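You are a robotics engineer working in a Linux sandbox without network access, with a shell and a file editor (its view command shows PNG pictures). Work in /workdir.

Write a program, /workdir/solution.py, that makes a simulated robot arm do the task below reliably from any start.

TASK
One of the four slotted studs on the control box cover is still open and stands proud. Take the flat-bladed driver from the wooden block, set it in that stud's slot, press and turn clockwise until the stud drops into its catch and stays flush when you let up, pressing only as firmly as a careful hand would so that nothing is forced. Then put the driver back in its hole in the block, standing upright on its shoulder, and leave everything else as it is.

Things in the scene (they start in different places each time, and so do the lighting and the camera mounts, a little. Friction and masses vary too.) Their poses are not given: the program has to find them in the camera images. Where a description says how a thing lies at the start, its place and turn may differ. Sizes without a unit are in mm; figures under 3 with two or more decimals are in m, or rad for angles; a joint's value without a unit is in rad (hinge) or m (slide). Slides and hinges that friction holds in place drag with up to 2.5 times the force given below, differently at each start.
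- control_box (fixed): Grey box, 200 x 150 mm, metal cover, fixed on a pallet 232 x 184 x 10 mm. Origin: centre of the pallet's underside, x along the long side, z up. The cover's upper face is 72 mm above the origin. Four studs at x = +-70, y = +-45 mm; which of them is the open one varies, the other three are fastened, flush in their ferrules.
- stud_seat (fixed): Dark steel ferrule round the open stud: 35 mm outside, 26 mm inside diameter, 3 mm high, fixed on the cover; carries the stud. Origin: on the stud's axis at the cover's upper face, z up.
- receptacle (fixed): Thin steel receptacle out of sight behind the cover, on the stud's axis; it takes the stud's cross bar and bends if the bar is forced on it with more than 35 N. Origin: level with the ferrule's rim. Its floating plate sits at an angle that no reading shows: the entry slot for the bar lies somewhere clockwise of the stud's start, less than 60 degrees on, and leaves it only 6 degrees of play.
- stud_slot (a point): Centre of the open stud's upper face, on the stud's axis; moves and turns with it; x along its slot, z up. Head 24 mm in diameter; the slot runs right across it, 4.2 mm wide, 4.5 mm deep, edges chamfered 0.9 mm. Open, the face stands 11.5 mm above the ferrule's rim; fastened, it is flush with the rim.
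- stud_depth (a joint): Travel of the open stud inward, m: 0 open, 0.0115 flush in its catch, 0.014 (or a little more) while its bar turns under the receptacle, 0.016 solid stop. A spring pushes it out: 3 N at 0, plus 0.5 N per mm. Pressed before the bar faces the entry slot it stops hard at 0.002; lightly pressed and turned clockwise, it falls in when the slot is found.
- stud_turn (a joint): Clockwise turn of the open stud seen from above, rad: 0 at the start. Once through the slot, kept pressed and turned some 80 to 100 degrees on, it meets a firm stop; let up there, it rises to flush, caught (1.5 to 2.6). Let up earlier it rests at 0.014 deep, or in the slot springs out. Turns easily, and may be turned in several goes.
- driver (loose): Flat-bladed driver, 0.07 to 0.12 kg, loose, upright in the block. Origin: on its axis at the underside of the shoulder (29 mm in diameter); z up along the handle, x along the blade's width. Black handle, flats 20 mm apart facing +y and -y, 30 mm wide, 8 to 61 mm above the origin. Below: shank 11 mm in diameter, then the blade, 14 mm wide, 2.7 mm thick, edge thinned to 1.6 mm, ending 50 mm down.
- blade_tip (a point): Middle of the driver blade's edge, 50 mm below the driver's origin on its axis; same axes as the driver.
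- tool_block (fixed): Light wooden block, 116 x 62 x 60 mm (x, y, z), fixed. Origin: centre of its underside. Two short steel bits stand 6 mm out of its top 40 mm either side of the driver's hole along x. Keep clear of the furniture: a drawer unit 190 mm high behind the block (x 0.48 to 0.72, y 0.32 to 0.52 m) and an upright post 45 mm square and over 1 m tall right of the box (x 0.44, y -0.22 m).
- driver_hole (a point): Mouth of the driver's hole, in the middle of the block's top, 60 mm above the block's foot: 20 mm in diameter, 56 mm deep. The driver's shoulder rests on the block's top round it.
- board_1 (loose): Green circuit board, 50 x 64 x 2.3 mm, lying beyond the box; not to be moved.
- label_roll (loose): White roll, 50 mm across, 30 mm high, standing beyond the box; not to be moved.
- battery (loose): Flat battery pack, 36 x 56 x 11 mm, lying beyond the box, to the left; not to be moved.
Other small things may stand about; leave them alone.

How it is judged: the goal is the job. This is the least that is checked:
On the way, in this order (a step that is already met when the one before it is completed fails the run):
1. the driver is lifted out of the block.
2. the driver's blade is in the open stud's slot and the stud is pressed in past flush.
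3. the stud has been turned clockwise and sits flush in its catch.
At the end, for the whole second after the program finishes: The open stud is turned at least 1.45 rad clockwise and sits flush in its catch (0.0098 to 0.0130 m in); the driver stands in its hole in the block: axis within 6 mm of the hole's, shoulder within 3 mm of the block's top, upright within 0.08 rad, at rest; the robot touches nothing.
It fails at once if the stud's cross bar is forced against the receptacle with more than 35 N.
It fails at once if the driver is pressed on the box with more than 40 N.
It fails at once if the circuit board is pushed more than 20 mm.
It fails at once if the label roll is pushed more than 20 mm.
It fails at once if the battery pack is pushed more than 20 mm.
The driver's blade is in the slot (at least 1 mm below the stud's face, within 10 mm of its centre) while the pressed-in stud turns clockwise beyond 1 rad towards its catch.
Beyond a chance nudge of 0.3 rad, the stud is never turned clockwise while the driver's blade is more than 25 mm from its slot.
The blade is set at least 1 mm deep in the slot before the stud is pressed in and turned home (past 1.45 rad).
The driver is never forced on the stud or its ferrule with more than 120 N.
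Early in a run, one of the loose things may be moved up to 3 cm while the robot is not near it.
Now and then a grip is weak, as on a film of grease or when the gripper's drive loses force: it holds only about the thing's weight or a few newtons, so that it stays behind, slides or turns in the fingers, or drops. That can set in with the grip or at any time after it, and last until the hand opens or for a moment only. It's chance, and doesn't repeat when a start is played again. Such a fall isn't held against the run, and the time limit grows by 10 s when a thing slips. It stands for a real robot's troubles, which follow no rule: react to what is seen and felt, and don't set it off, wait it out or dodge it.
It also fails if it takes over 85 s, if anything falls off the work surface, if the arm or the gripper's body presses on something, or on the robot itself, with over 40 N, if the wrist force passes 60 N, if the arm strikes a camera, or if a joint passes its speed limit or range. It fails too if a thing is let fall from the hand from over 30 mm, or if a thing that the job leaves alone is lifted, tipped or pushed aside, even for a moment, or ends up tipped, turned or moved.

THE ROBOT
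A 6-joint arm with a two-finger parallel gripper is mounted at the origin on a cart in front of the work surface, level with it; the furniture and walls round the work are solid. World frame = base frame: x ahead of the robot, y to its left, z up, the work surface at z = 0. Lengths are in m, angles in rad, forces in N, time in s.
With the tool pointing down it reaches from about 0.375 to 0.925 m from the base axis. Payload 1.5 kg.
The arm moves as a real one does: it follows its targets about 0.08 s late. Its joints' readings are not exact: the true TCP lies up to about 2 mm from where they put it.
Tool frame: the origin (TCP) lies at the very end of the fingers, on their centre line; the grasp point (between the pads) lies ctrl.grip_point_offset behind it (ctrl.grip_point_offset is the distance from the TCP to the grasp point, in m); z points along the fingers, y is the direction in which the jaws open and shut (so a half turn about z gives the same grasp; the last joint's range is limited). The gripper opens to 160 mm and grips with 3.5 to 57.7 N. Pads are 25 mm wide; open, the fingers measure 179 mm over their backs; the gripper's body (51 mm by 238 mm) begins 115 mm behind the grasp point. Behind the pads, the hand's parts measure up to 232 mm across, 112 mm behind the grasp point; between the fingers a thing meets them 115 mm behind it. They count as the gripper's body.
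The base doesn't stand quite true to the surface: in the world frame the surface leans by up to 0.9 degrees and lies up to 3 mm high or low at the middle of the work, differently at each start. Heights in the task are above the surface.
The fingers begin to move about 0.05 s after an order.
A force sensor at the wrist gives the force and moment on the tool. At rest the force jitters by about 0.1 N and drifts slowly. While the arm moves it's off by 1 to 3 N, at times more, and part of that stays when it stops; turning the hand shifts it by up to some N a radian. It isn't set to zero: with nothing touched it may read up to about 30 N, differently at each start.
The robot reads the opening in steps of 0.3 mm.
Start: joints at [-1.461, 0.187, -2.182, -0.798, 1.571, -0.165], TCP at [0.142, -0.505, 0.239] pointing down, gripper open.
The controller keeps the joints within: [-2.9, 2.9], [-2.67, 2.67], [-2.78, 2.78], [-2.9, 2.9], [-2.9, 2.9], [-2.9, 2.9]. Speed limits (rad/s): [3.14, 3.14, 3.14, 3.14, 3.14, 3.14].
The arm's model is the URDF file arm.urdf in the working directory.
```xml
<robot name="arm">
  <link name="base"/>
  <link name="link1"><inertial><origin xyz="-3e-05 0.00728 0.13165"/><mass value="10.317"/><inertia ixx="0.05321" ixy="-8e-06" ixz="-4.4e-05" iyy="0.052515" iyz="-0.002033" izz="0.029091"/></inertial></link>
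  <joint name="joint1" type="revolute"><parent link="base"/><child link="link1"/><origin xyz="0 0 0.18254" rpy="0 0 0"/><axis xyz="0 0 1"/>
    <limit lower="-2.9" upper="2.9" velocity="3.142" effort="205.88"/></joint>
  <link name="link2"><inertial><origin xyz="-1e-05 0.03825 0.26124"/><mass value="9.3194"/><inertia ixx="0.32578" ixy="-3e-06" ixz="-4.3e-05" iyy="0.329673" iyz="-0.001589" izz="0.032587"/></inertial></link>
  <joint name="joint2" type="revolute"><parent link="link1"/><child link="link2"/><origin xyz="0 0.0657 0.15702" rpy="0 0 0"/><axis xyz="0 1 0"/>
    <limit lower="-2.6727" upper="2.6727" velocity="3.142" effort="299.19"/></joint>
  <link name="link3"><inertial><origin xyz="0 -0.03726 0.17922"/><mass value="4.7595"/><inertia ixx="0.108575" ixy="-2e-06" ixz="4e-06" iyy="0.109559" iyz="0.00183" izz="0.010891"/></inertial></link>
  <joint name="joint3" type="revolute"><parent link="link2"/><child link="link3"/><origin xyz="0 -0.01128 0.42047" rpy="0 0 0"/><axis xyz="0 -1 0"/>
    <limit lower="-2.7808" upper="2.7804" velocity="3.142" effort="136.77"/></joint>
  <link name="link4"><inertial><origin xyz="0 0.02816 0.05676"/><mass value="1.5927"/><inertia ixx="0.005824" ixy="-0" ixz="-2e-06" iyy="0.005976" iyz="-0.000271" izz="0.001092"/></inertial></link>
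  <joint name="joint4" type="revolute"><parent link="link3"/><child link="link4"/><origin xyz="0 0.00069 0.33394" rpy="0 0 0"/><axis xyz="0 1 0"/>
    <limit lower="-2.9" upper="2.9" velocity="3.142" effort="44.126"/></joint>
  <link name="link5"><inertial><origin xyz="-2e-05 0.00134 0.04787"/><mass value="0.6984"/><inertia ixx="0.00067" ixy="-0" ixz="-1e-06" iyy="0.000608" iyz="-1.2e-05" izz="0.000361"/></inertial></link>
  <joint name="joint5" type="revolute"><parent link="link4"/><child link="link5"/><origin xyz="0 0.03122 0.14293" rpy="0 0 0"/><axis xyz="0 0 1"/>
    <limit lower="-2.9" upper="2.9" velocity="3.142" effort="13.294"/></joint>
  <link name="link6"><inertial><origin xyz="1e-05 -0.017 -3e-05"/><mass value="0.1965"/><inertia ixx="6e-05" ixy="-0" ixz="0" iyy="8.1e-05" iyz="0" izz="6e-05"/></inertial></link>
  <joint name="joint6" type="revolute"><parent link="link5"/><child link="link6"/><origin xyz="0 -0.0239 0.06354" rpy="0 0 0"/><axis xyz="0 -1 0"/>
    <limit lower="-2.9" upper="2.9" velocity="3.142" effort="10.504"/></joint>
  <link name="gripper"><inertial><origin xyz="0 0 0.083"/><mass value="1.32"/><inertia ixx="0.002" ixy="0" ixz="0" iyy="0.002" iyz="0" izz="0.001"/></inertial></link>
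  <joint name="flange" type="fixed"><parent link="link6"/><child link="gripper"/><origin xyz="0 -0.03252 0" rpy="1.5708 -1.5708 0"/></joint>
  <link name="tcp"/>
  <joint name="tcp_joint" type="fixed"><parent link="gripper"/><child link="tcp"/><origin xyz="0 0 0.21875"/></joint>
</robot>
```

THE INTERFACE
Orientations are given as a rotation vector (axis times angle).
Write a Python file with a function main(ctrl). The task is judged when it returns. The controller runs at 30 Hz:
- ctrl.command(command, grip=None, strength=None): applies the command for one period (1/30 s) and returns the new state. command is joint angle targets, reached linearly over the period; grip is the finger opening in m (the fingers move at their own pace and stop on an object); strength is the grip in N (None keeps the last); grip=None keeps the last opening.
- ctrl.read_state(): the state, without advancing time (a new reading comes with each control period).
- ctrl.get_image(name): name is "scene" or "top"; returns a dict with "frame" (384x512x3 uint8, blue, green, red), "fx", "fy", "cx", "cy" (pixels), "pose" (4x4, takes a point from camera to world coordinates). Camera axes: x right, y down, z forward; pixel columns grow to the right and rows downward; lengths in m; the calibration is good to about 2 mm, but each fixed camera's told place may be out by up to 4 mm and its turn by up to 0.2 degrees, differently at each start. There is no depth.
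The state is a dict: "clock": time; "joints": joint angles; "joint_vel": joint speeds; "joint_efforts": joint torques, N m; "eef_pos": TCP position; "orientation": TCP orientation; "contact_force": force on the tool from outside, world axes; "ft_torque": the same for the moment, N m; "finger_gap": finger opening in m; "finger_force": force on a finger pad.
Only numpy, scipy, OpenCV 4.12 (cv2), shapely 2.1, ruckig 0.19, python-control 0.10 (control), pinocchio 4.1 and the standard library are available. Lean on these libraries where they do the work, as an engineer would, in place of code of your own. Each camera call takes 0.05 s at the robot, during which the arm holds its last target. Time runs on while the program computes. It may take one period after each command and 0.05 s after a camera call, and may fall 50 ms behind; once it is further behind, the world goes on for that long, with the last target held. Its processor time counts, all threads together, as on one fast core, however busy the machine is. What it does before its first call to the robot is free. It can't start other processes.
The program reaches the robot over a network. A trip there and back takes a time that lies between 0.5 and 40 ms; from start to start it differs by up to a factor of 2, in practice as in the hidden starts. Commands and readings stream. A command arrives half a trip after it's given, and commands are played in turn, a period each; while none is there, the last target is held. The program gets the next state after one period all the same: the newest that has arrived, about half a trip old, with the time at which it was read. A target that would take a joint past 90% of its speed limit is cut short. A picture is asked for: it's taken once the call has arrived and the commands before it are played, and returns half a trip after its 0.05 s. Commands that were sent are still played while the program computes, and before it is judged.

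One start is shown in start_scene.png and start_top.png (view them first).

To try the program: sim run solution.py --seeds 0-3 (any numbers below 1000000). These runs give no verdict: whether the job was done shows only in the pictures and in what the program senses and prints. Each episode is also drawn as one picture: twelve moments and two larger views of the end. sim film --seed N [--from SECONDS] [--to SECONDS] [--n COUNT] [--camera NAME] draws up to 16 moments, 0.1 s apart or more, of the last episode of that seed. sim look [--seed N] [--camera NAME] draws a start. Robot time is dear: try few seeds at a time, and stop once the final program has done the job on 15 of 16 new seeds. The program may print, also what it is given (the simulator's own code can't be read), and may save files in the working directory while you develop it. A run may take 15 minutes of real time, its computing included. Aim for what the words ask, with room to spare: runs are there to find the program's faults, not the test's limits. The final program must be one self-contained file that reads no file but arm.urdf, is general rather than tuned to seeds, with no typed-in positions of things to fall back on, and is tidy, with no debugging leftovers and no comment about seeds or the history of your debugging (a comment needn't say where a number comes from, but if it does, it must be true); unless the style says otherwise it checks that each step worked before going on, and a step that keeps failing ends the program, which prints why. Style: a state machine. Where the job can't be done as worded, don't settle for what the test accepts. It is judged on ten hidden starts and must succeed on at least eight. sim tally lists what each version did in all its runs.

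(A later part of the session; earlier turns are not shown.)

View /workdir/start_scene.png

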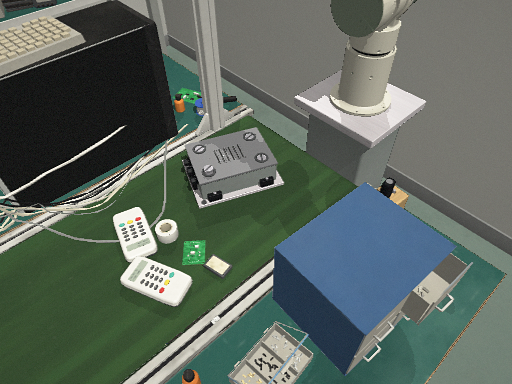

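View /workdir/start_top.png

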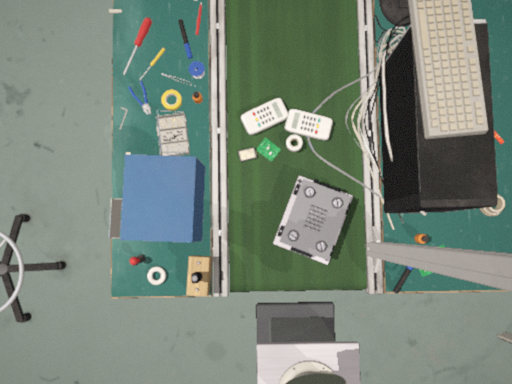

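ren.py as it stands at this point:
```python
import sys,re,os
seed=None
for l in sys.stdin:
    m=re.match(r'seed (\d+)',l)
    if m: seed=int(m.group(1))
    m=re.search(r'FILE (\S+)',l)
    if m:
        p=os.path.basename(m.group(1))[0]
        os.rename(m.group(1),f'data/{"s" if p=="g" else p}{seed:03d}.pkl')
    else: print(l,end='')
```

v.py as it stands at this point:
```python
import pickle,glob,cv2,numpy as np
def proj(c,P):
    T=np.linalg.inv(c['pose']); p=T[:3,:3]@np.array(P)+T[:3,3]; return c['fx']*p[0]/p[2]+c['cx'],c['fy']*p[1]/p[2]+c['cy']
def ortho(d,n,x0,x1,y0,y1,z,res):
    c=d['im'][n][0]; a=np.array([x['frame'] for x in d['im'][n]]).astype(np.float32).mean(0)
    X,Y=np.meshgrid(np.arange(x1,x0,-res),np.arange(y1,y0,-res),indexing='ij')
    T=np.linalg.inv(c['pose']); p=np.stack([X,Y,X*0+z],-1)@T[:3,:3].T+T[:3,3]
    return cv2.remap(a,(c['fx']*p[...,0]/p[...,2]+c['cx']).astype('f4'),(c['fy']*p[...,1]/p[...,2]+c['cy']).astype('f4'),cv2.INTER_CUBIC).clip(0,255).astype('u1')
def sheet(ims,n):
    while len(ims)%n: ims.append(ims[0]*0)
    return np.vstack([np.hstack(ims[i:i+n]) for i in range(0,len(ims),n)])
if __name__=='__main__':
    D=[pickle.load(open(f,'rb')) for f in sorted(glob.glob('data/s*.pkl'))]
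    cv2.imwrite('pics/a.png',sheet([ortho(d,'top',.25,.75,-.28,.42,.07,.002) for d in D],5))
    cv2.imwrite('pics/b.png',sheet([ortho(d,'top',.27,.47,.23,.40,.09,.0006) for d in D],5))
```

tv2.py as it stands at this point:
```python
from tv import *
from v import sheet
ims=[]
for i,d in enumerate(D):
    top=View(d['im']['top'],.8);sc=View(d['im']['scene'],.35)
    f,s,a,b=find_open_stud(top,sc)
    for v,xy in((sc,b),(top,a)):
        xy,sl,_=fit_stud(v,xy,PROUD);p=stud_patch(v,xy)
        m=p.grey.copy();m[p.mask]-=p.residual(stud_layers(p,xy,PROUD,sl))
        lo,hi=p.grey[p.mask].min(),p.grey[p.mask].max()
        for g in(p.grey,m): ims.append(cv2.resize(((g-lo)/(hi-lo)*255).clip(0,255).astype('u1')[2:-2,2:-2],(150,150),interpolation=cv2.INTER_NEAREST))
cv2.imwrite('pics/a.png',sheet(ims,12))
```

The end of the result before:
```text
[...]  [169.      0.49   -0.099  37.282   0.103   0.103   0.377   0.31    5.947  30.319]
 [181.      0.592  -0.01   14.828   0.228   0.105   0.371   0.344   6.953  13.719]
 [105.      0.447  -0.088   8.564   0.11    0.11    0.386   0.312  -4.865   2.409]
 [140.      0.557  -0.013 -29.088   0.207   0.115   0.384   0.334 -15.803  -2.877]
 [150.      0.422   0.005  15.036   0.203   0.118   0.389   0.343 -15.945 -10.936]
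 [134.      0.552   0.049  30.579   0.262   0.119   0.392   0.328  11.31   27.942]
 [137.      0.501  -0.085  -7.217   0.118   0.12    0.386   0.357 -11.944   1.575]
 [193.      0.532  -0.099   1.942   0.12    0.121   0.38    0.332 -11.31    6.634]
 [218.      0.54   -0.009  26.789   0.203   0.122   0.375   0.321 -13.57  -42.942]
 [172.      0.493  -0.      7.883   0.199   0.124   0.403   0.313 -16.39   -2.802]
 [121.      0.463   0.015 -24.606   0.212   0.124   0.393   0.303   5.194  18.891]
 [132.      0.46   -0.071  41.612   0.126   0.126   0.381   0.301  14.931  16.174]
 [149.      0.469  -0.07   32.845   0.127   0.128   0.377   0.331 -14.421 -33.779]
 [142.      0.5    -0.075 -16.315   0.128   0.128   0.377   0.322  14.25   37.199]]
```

```bash
cd /workdir; cat > p_log.py <<'E'


# ---- development recorder
import pickle as _pickle, time as _time, traceback as _tb
_main = main
class _Rec:
    def __init__(s, c): s.c=c; s.log=[]; s.ims=[]; s.grip_point_offset=c.grip_point_offset; s.f=f'data/r{_time.time_ns()}.pkl'; print('FILE', s.f); s.saved=0
    def read_state(s): return s.c.read_state()
    def get_image(s, n):
        i=s.c.get_image(n); s.ims.append((s.log[-1][1] if s.log else None,n,i)); return i
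    def command(s, q, grip=None, strength=None):
        st=s.c.command(q, grip=grip, strength=strength); s.log.append((np.array(q),st,grip,strength)); return st
    def save(s): _pickle.dump((s.log,s.ims),open(s.f,'wb'))
def main(ctrl):
    r=_Rec(ctrl)
    try: _main(r)
    finally: r.save()
E
cat > p_exp.py <<'E'
WORK_LOW,WORK_HIGH=np.array([.27,-.3]),np.array([.9,.5]);CORNER_R=.016
DT=1/30
def down(yaw):
    c,s=np.cos(yaw),np.sin(yaw);return np.array([[c,s,0],[s,-c,0],[0,0,-1.]])
class Arm:
    def __init__(s,ctrl):
        s.ctrl=ctrl;s.m=pin.buildModelFromUrdf('arm.urdf');s.d=s.m.createData();s.f=s.m.getFrameId('tcp')
        s.st=ctrl.read_state();s.q=np.array(s.st['joints']);s.p=np.array(s.st['eef_pos']);R=pin.exp3(np.array(s.st['orientation']));s.yaw=np.arctan2(R[1,0],R[0,0])
        s.grip=None;s.strength=None;s.bias=np.zeros(6)
    def step(s):
        R=down(s.yaw);q=s.q
        for _ in range(3):
            J=pin.computeFrameJacobian(s.m,s.d,q,s.f,pin.LOCAL_WORLD_ALIGNED);M=pin.updateFramePlacement(s.m,s.d,s.f)
            q=q+np.linalg.solve(J,np.r_[s.p-M.translation,pin.log3(R@M.rotation.T)])
        s.q=q;s.st=s.ctrl.command(q,grip=s.grip,strength=s.strength)
        s.w=np.r_[s.st['contact_force'],s.st['ft_torque']]-s.bias
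    def wait(s,t):
        for _ in range(round(t/DT)):s.step()
    def tare(s,n=5):
        W=[]
        for _ in range(n):s.step();W.append(s.w)
        s.bias=s.bias+np.mean(W,0)
    def move(s,p,yaw=None,T=None):
        yaw=s.yaw if yaw is None else yaw;p=np.array(p);p0,y0=s.p,s.yaw
        T=T or max(.35,np.sqrt(5.8*np.linalg.norm(p-p0)/1.2),abs(yaw-y0)*1.9/2)
        n=int(np.ceil(T/DT))
        for i in range(1,n+1):
            u=i/n;u=u**3*(10-15*u+6*u*u);s.p=p0+u*(p-p0);s.yaw=y0+u*(yaw-y0);s.step()
    def touch(s,d,dist,v,f):
        s.wait(.2);s.tare()
        for i in range(int(dist/v/DT)):
            s.p=s.p+d*v*DT;s.step()
            if -s.w[:3]@d>f:
                r=np.array(s.st['eef_pos']);s.wait(.3);print('touch %.2f'%s.st['clock'],r,s.st['eef_pos'],s.p,s.w);return r
        print('no touch')
def look(ctrl,n,k=2): return View([ctrl.get_image(n) for _ in range(k)],(.65,0) if n=='top' else (.3,.6))
def main(ctrl):
    np.set_printoptions(precision=4,suppress=True,linewidth=170)
    a=Arm(ctrl);a.tare()
    top,sc=look(ctrl,'top'),look(ctrl,'scene')
    face,slot,txy,sxy=find_open_stud(top,sc);h,by=find_block(top);xy,yaw,c=find_standing_driver(top,h);print(face,slot/DEG,txy,sxy,xy,yaw/DEG)
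    a.grip=.055;a.strength=10
    a.move([.17,-.27,.28],-60*DEG);a.move([.32,0,.28],0);a.move([*xy,.2],yaw);a.move([*xy,.135]);a.wait(.2);a.tare()
    a.move([*xy,.082],T=1);a.wait(.2);a.tare()
    y=unit(yaw+np.pi/2)
    for g in np.arange(.05,.0235,-.0007):
        a.grip=g;a.step()
    a.wait(.3);print('caged',a.w,a.st['finger_gap'])
    a.touch(-UP,.025,.008,4)
    a.p=a.p+UP*.0007;a.wait(.2)
    a.grip=0;a.strength=40;a.wait(.8);print('grip',a.w,a.st['finger_gap'],a.st['finger_force']);home=a.p.copy()
    look(ctrl,'scene',1)
    a.move(a.p+UP*.07,T=1.2);a.wait(.3);look(ctrl,'scene',1);look(ctrl,'top',1)
    a.move([.45,.2,.19]);a.wait(.3);look(ctrl,'scene',1);look(ctrl,'top',1)
    L=.058
    a.move(face+UP*(L+.04),slot-np.pi/2);a.wait(.3);look(ctrl,'scene',1);look(ctrl,'top',1)
    a.move(face+UP*(L+.010));r=a.touch(-UP,.02,.008,2.5);z=r[2];look(ctrl,'scene',1)
    a.move(a.p+UP*.005);c=np.r_[face[:2],z]
    for yw,dirs in((slot-np.pi/2,(90,270)),(slot,(90,270,0))):
        a.move(c+UP*.004,yw);res=[]
        for dd in dirs:
            d=unit(yw+dd*DEG);off=.022 if dd else .027
            a.move(c+UP*.004-d*off);a.move(c-UP*.0065-d*off)
            r=a.touch(d,.02,.006,3.5);res.append((r-c)@d)
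            a.move(a.p-d*.003);a.move(np.r_[a.p[:2],z+.004])
        print('res',np.array(res));c=c+unit(yw+np.pi/2)*(res[0]-res[1])/2
    print('centre',c)
    a.move(c+UP*.002);r=a.touch(-UP,.012,.004,5.5);look(ctrl,'scene',1)
    if r is not None:
        for i in range(400):
            a.yaw-=15*DEG*DT
            a.p=a.p-UP*np.clip((6.5-a.w[2])*.0008,-.004,.004)*DT
            a.step()
            if a.w[2]<4.6 and i>10 or abs(a.w[5])>.12: break
        print('turned',(slot-a.yaw)/DEG,a.w);a.wait(.3)
        a.bias0=a.bias
        for i in range(120):
            a.p=a.p-UP*.005*DT;a.step()
            if a.w[2]>13:break
        a.wait(.3);print('depth',c[2]-a.p[2],a.w)
        a.move(a.p+UP*.0012);y0=a.yaw;m0=a.w[5]
        for i in range(400):
            a.yaw-=20*DEG*DT;a.step()
            if abs(a.w[5])>.15 or a.q[5]>2.85: break
        a.wait(.3);print('turned',(y0-a.yaw)/DEG,a.w)
        a.move(a.p,a.yaw+4*DEG)
        a.move(a.p+UP*.015,T=2);a.wait(.3)
    a.move(c+UP*.04);look(ctrl,'scene',1)
    a.move(home+UP*.075,yaw);a.move(home+UP*.055);a.touch(-UP,.06,.02,4)
    a.grip=.05;a.wait(.5);a.move(a.p+UP*.1)
E
cat p_head.py p_vis.py p_exp.py p_log.py > dev.py; sim run dev.py --seeds 8 | python3 ren.py
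```

```text
seed 8: ran (69.43 s, 0.22 s of it while the program computed)
  peaks (forces smoothed over 0.04 s; joint_speed as a share of its limit): {'wrist_N': 16.51, 'joint_speed': 0.62}
  printed:
    [0.611  0.0261 0.0852] -10.04083804772611 [0.6094 0.0257] [0.6138 0.0286] [0.3851 0.3355] -15.307316655530656
    caged [ 0.0197 -0.0744  0.0359 -0.0166  0.001  -0.0048] 0.024211
    touch 11.06 [0.3857 0.3361 0.0662] [0.386  0.3364 0.0657] [0.3851 0.3355 0.0647] [-1.9008 -0.8185  8.5127 -0.143   0.4735 -0.0004]
    grip [-0.6472 -0.1322  9.7717 -0.0486  0.2123  0.0003] 0.019778 78.79198266684398
    touch 19.75 [0.6116 0.026  0.1416] [0.6118 0.026  0.1408] [0.611  0.0261 0.1402] [ 0.6859  0.0056  3.136  -0.0113 -0.1897 -0.0083]
    touch 23.57 [0.597  0.0287 0.1342] [0.5972 0.0287 0.1338] [0.5988 0.0282 0.1351] [-5.6941  0.9928  1.7154  0.2856  1.7017  0.0021]
    touch 27.90 [0.622  0.0241 0.1361] [0.6217 0.0241 0.1365] [0.6201 0.0245 0.1351] [ 5.545  -0.8247  0.4606 -0.2539 -1.6533 -0.0042]
    res [-0.0142 -0.0111]
    touch 33.83 [0.6077 0.016  0.135 ] [0.6078 0.0163 0.135 ] [0.6081 0.0183 0.1351] [-1.8227 -5.5712  1.0546 -1.5896  0.5635  0.0075]
    touch 37.50 [0.6121 0.0416 0.1352] [0.6121 0.0414 0.1353] [0.6118 0.0393 0.1351] [ 1.1057  5.4571  0.2523  1.6182 -0.3291  0.0009]
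    touch 41.80 [0.5937 0.0292 0.1341] [0.5939 0.0292 0.1338] [0.5955 0.0288 0.1351] [-5.7667  0.8606  0.7375  0.2197  1.6907 -0.0031]
    res [-0.0105 -0.0155 -0.0161]
    centre [0.6099 0.0288 0.1416]
    touch 45.93 [0.6106 0.0287 0.1351] [0.6108 0.0287 0.1351] [0.6099 0.0288 0.1341] [-1.6258  0.293   8.5011  0.0321  0.504   0.0009]
    turned 37.00000000000005 [ 0.5147 -1.1349  3.7469 -0.333  -0.4806  0.0852]
    depth 0.021714734403294036 [-6.9289 -3.2014 16.3091 -0.9083  1.7676  0.072 ]
    turned 98.66666666666674 [-3.387   0.1943 10.457  -0.5954  0.1097  0.217 ]
    touch 66.90 [0.3852 0.3357 0.0665] [0.387  0.337  0.0665] [0.3851 0.3355 0.0644] [-2.8646 -1.7387 15.3137 -0.4524  0.8394  0.0028]
seed 8 drawn, picture: /workdir/pics/film_21_8.png
1 run
```

View /workdir/pics/film_21_8.png

```bash
cd /workdir; python3 -c "import matplotlib; print(matplotlib.__version__)"; cat > pl.py <<'E'
import pickle,sys,numpy as np,pinocchio as pin,cv2
m=pin.buildModelFromUrdf('arm.urdf');d=m.createData();f=m.getFrameId('tcp')
def load(seed):
    log,ims=pickle.load(open(f'data/r{seed:03d}.pkl','rb'))
    g=lambda k:np.array([l[1][k] for l in log])
    P=[];Y=[]
    for l in log:
        pin.framesForwardKinematics(m,d,l[0]);P.append(d.oMf[f].translation.copy());R=d.oMf[f].rotation;Y.append(np.arctan2(R[1,0],R[0,0]))
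    ym=[np.arctan2(*pin.exp3(np.array(o))[[1,0],0]) for o in g('orientation')]
    return dict(t=g('clock'),p=g('eef_pos'),pc=np.array(P),yc=np.degrees(np.unwrap(Y)),y=np.degrees(np.unwrap(ym)),F=g('contact_force'),M=g('ft_torque'),gap=g('finger_gap'),ff=g('finger_force'),q=g('joints'),qc=np.array([l[0] for l in log]),ims=ims,o=g('orientation'))
def plot(t,rows,out='pics/a.png',W=1700,H=170):
    I=np.full((H*len(rows)+20,W,3),255,'u1');X=lambda t_:70+(t_-t[0])/(t[-1]-t[0])*(W-80)
    st=[s for s in(.2,.5,1,2,5,10) if (t[-1]-t[0])/s<30][0]
    for k in np.arange(np.ceil(t[0]/st)*st,t[-1],st):
        cv2.line(I,(int(X(k)),0),(int(X(k)),H*len(rows)),(225,)*3);cv2.putText(I,'%g'%round(k,1),(int(X(k))-10,H*len(rows)+14),0,.4,(0,0,0))
    for i,(n,y) in enumerate(rows):
        y=np.array(y).reshape(len(t),-1);lo,hi=y.min(),y.max()+1e-9;Yf=lambda v:i*H+H-10-(v-lo)/(hi-lo)*(H-20)
        s=10**np.floor(np.log10((hi-lo)/2));s*=(1 if (hi-lo)/s<6 else 2 if (hi-lo)/s<12 else 5)
        for v in np.arange(np.ceil(lo/s)*s,hi,s):
            cv2.line(I,(70,int(Yf(v))),(W,int(Yf(v))),(225,)*3);cv2.putText(I,'%.4g'%round(v,6),(2,int(Yf(v))+4),0,.4,(0,0,0))
        for j in range(y.shape[1]): cv2.polylines(I,[np.c_[X(t),Yf(y[:,j])].astype('i4')],False,[(0,0,220),(0,150,0),(220,0,0),(0,0,0)][j],1,cv2.LINE_AA)
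        cv2.putText(I,n,(80,i*H+16),0,.5,(0,0,0));cv2.line(I,(0,i*H),(W,i*H),(0,0,0))
    cv2.imwrite(out,I)
if __name__=='__main__':
    L=load(int(sys.argv[1]));a,b=float(sys.argv[2]),float(sys.argv[3]);k=(L['t']>=a)&(L['t']<=b);L={n:v[k] for n,v in L.items() if n!='ims'}
    plot(L['t'],[('xy-xy0 mm',(L['p']-L['p'][0])[:,:2]*1e3),('z,zc',np.c_[L['p'][:,2],L['pc'][:,2]]*1e3),('p-pc',((L['p']-L['pc'])*1e3).clip(-3,3)),('yaw',np.c_[L['y'],L['yc']]),('F',L['F']-L['F'][0]),('Mxy',(L['M']-L['M'][0])[:,:2]),('Mz',(L['M']-L['M'][0])[:,2]),('gap, ff',np.c_[L['gap']*1e3,L['ff']])],sys.argv[4] if len(sys.argv)>4 else 'pics/a.png')
E
python3 pl.py 8 0 20 pics/a.png; python3 pl.py 8 18 43 pics/b.png; python3 pl.py 8 43 62 pics/c.png
```

View /workdir/pics/a.png

View /workdir/pics/b.png

View /workdir/pics/c.png

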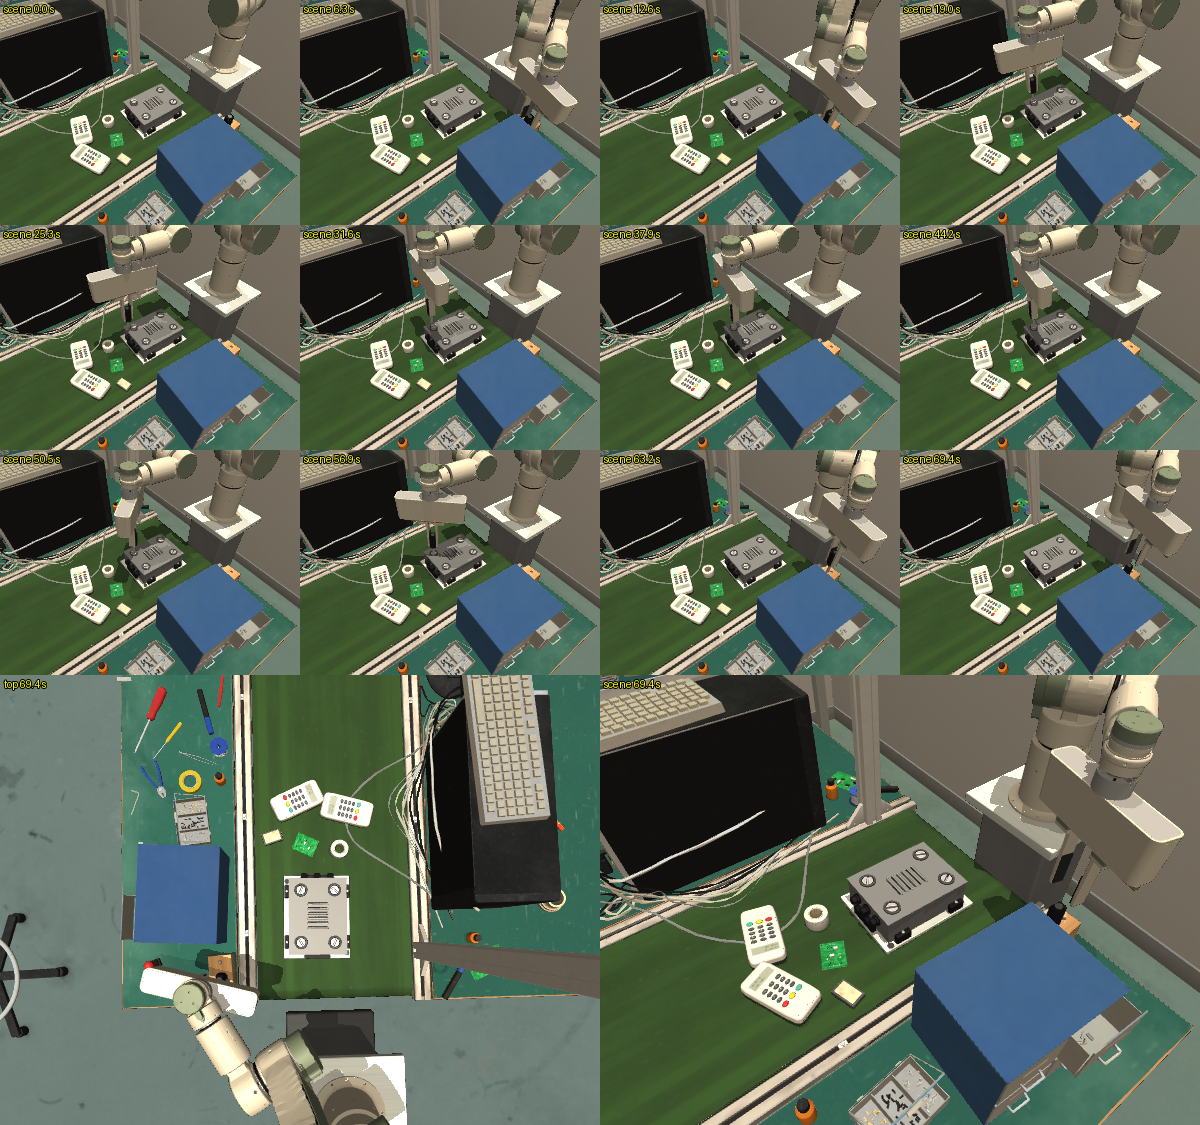

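```text
3.11.2
```

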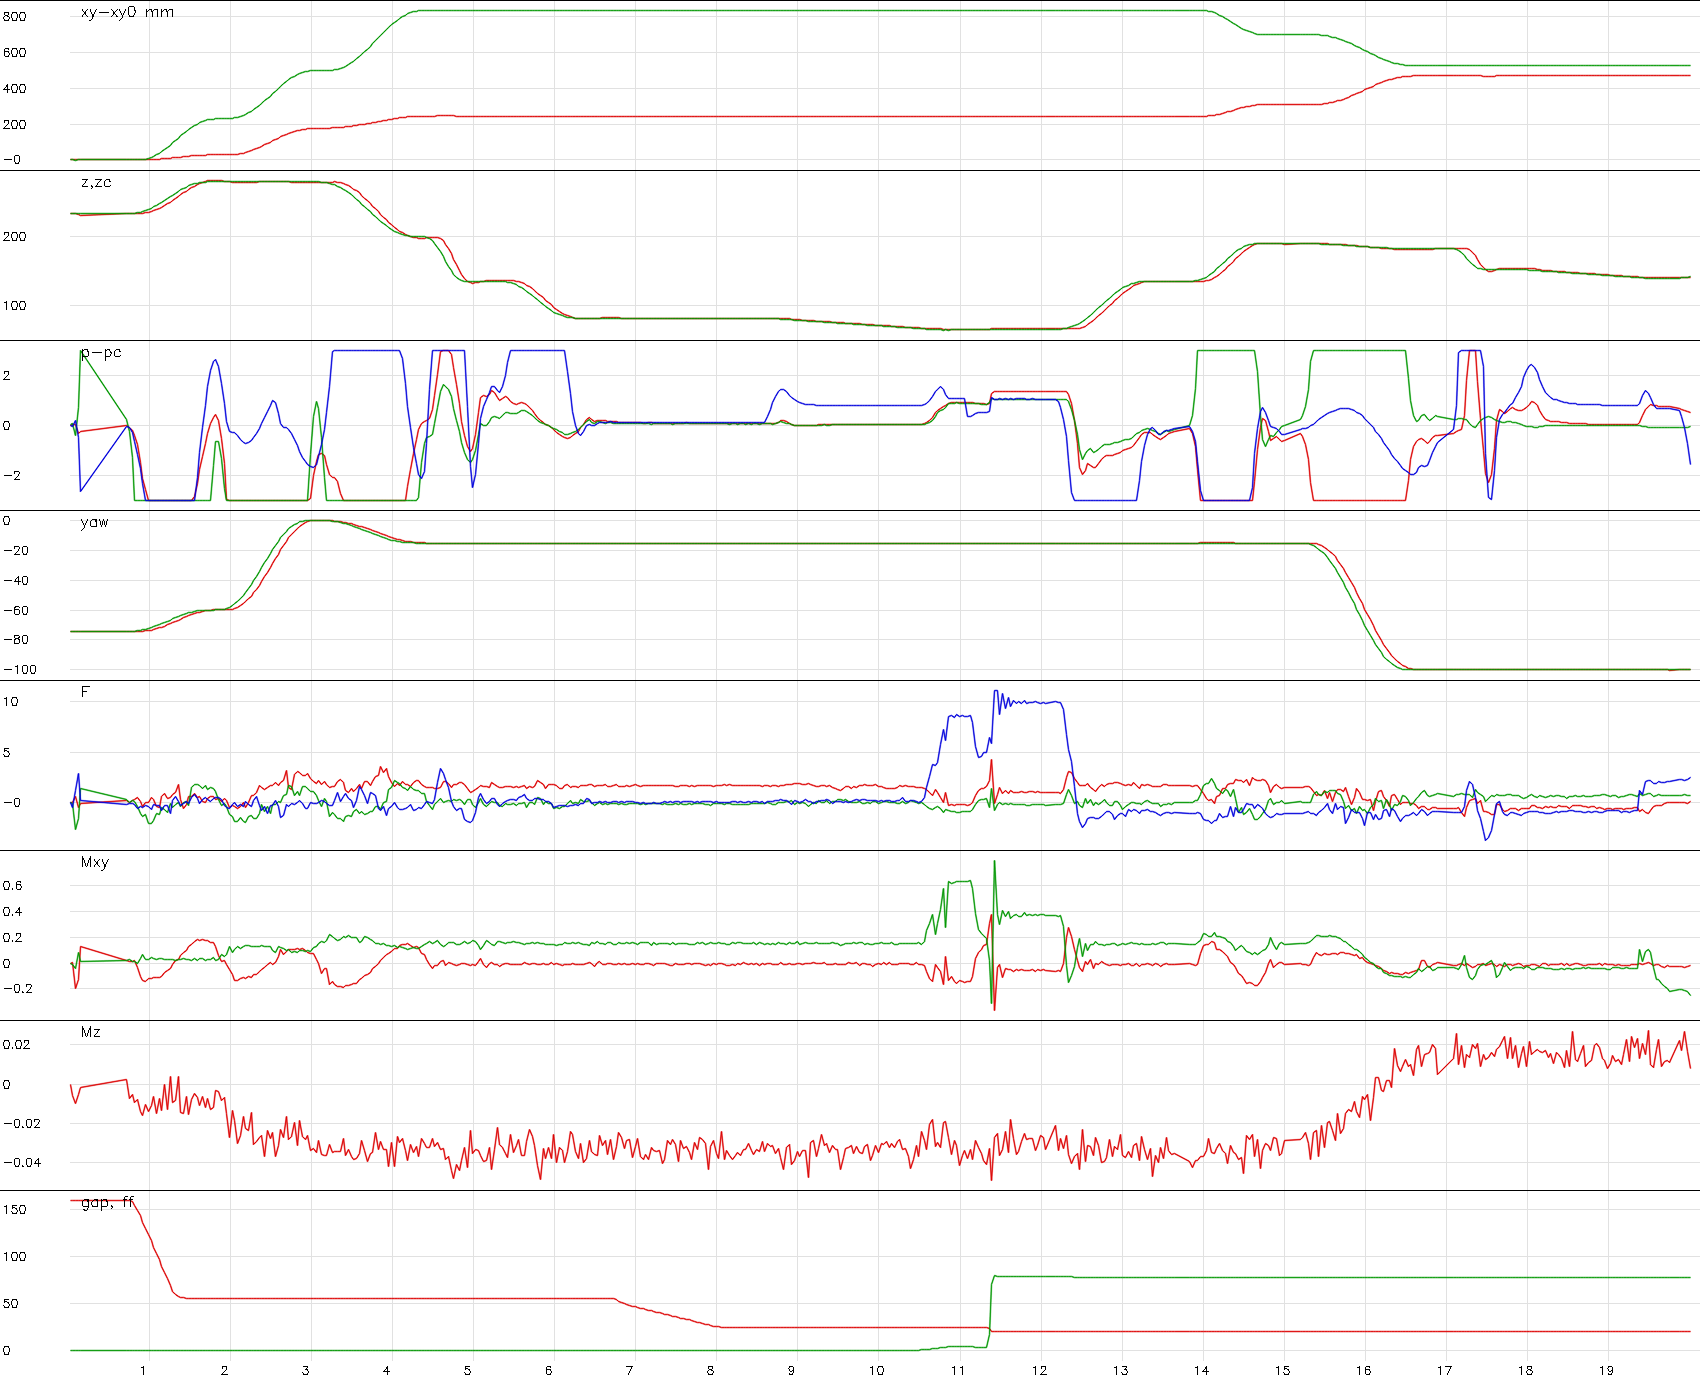

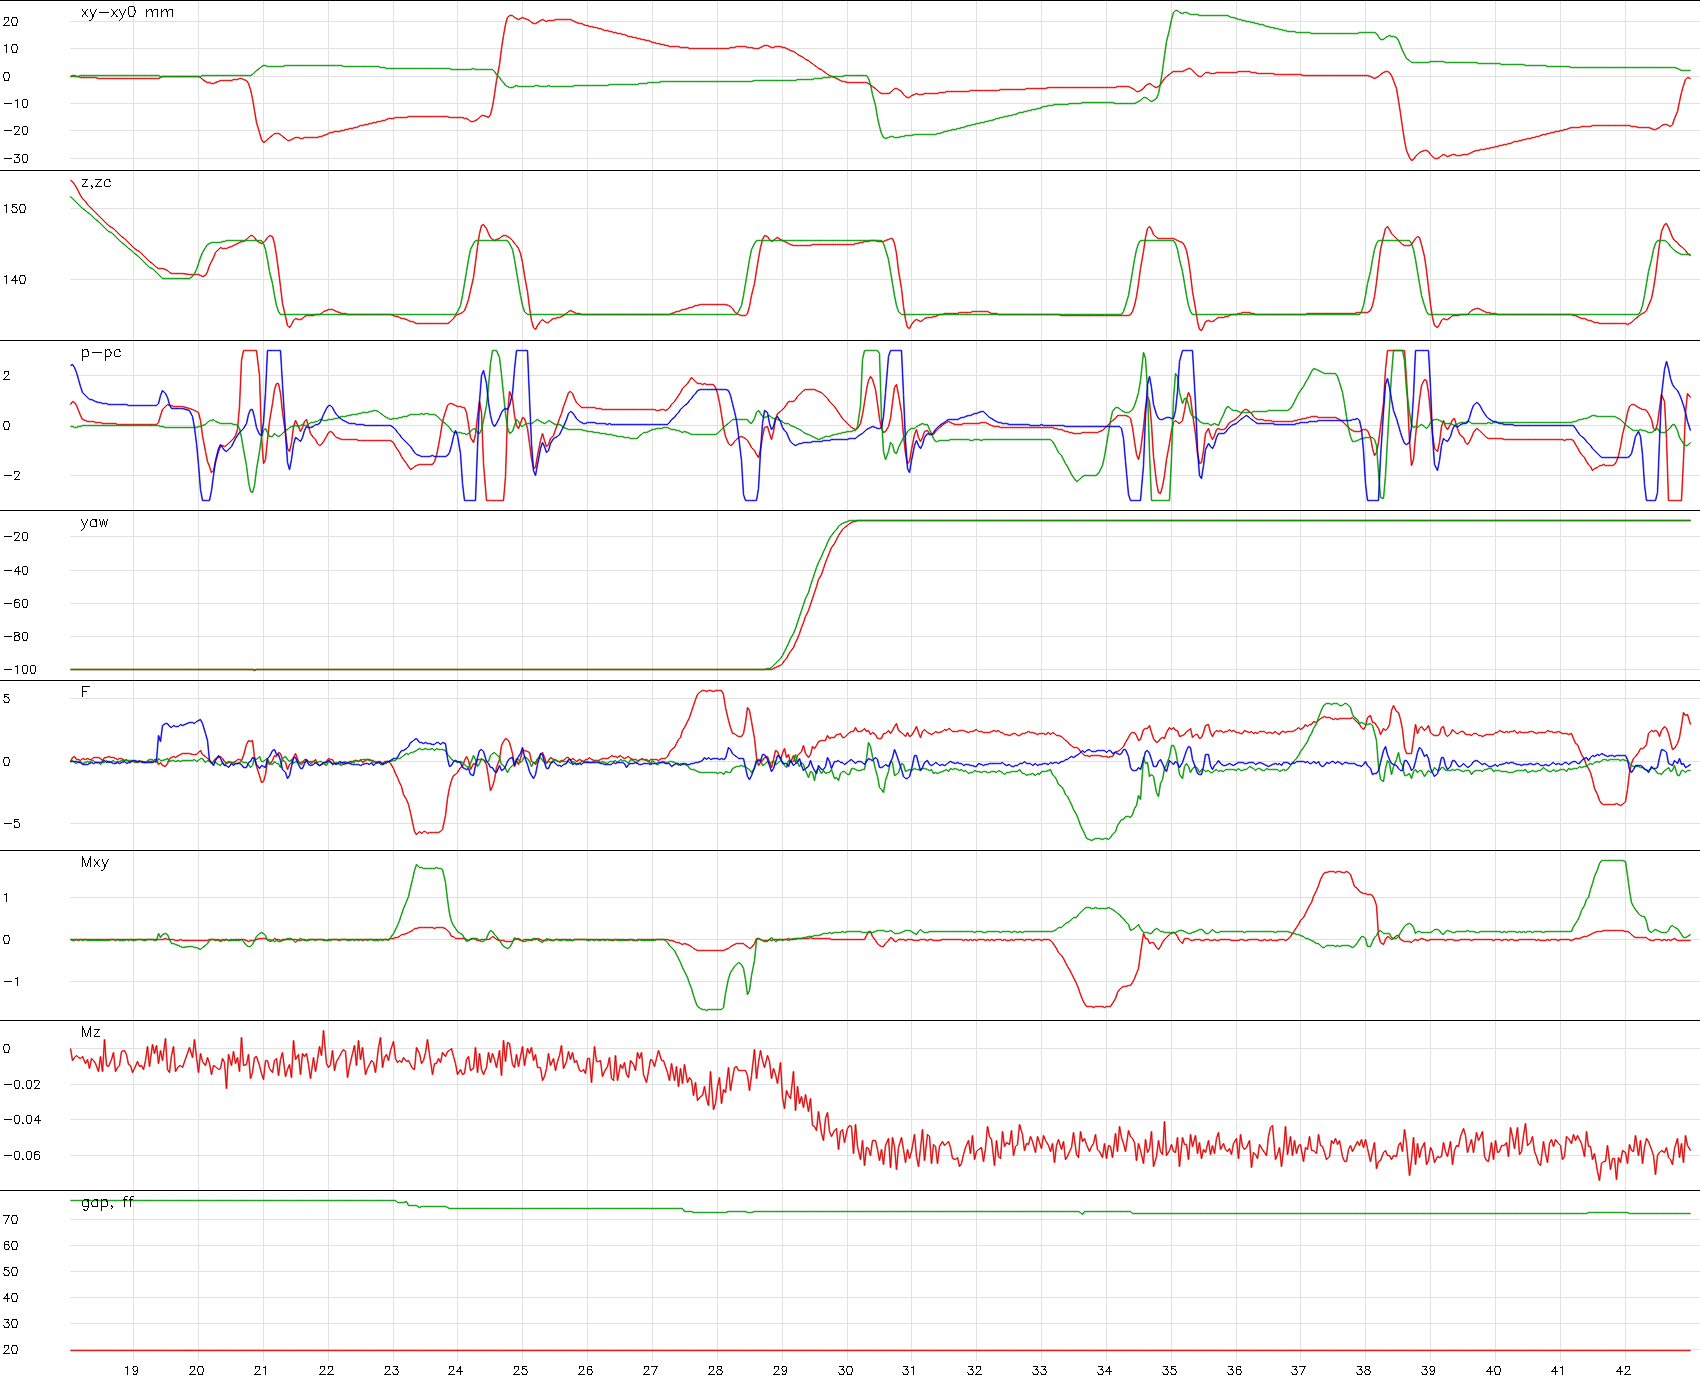

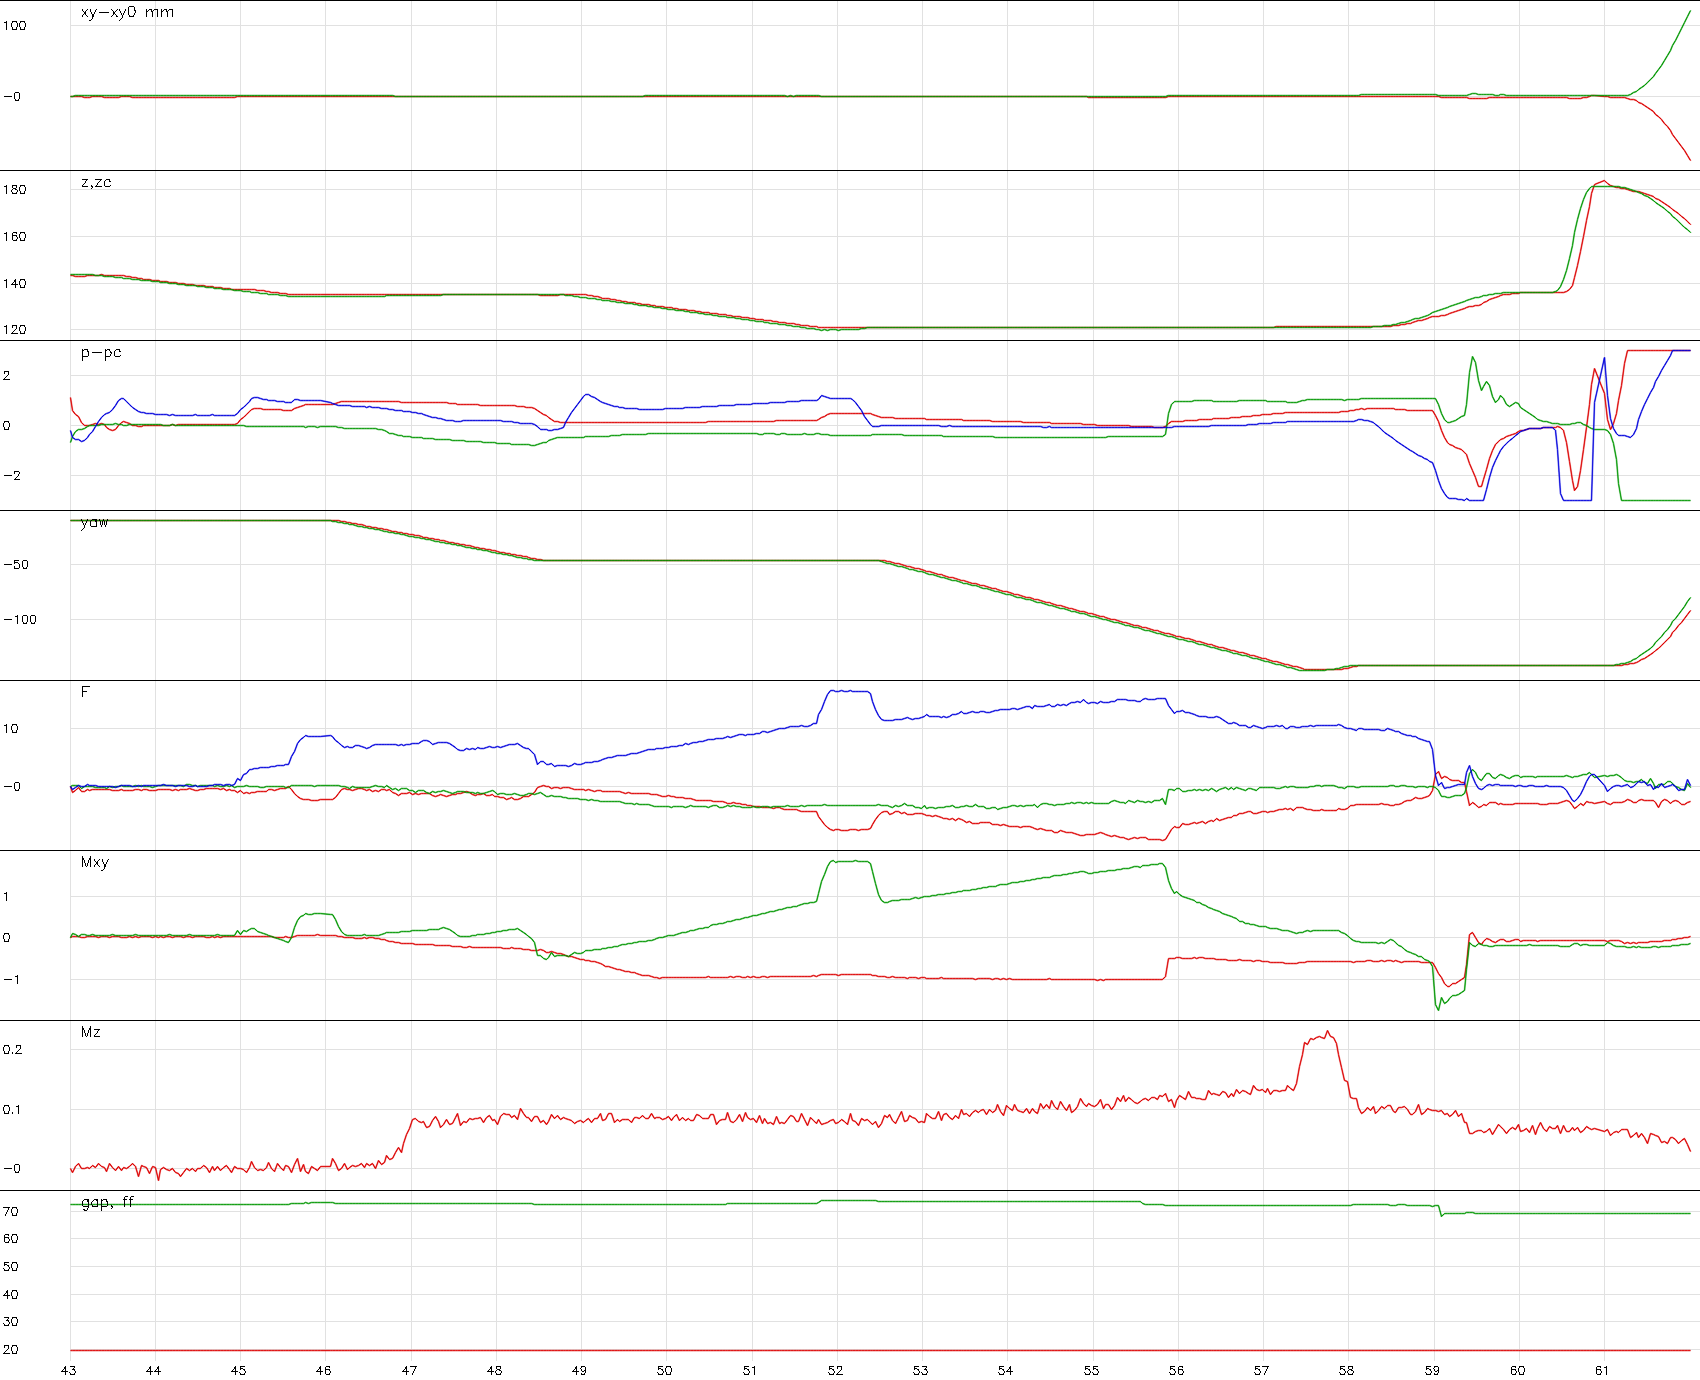

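```bash
cd /workdir; cat > vi.py <<'E'
import sys
from pl import *
from v import proj,sheet
L=load(int(sys.argv[1]));A=[]
for st,n,im in L['ims'][4:]:
    u,v=proj(im,st['eef_pos']-[0,0,.01]);h=45
    a=cv2.getRectSubPix(im['frame'],(2*h,2*h),(round(u)+.5,round(v)+.5));a=cv2.resize(a,None,fx=4,fy=4,interpolation=cv2.INTER_NEAREST)
    cv2.putText(a,'%.1f'%st['clock'],(4,14),0,.5,(0,255,255));A.append(a)
cv2.imwrite('pics/a.png',sheet(A[:20],5))
E
python3 vi.py 8
```

View /workdir/pics/a.png

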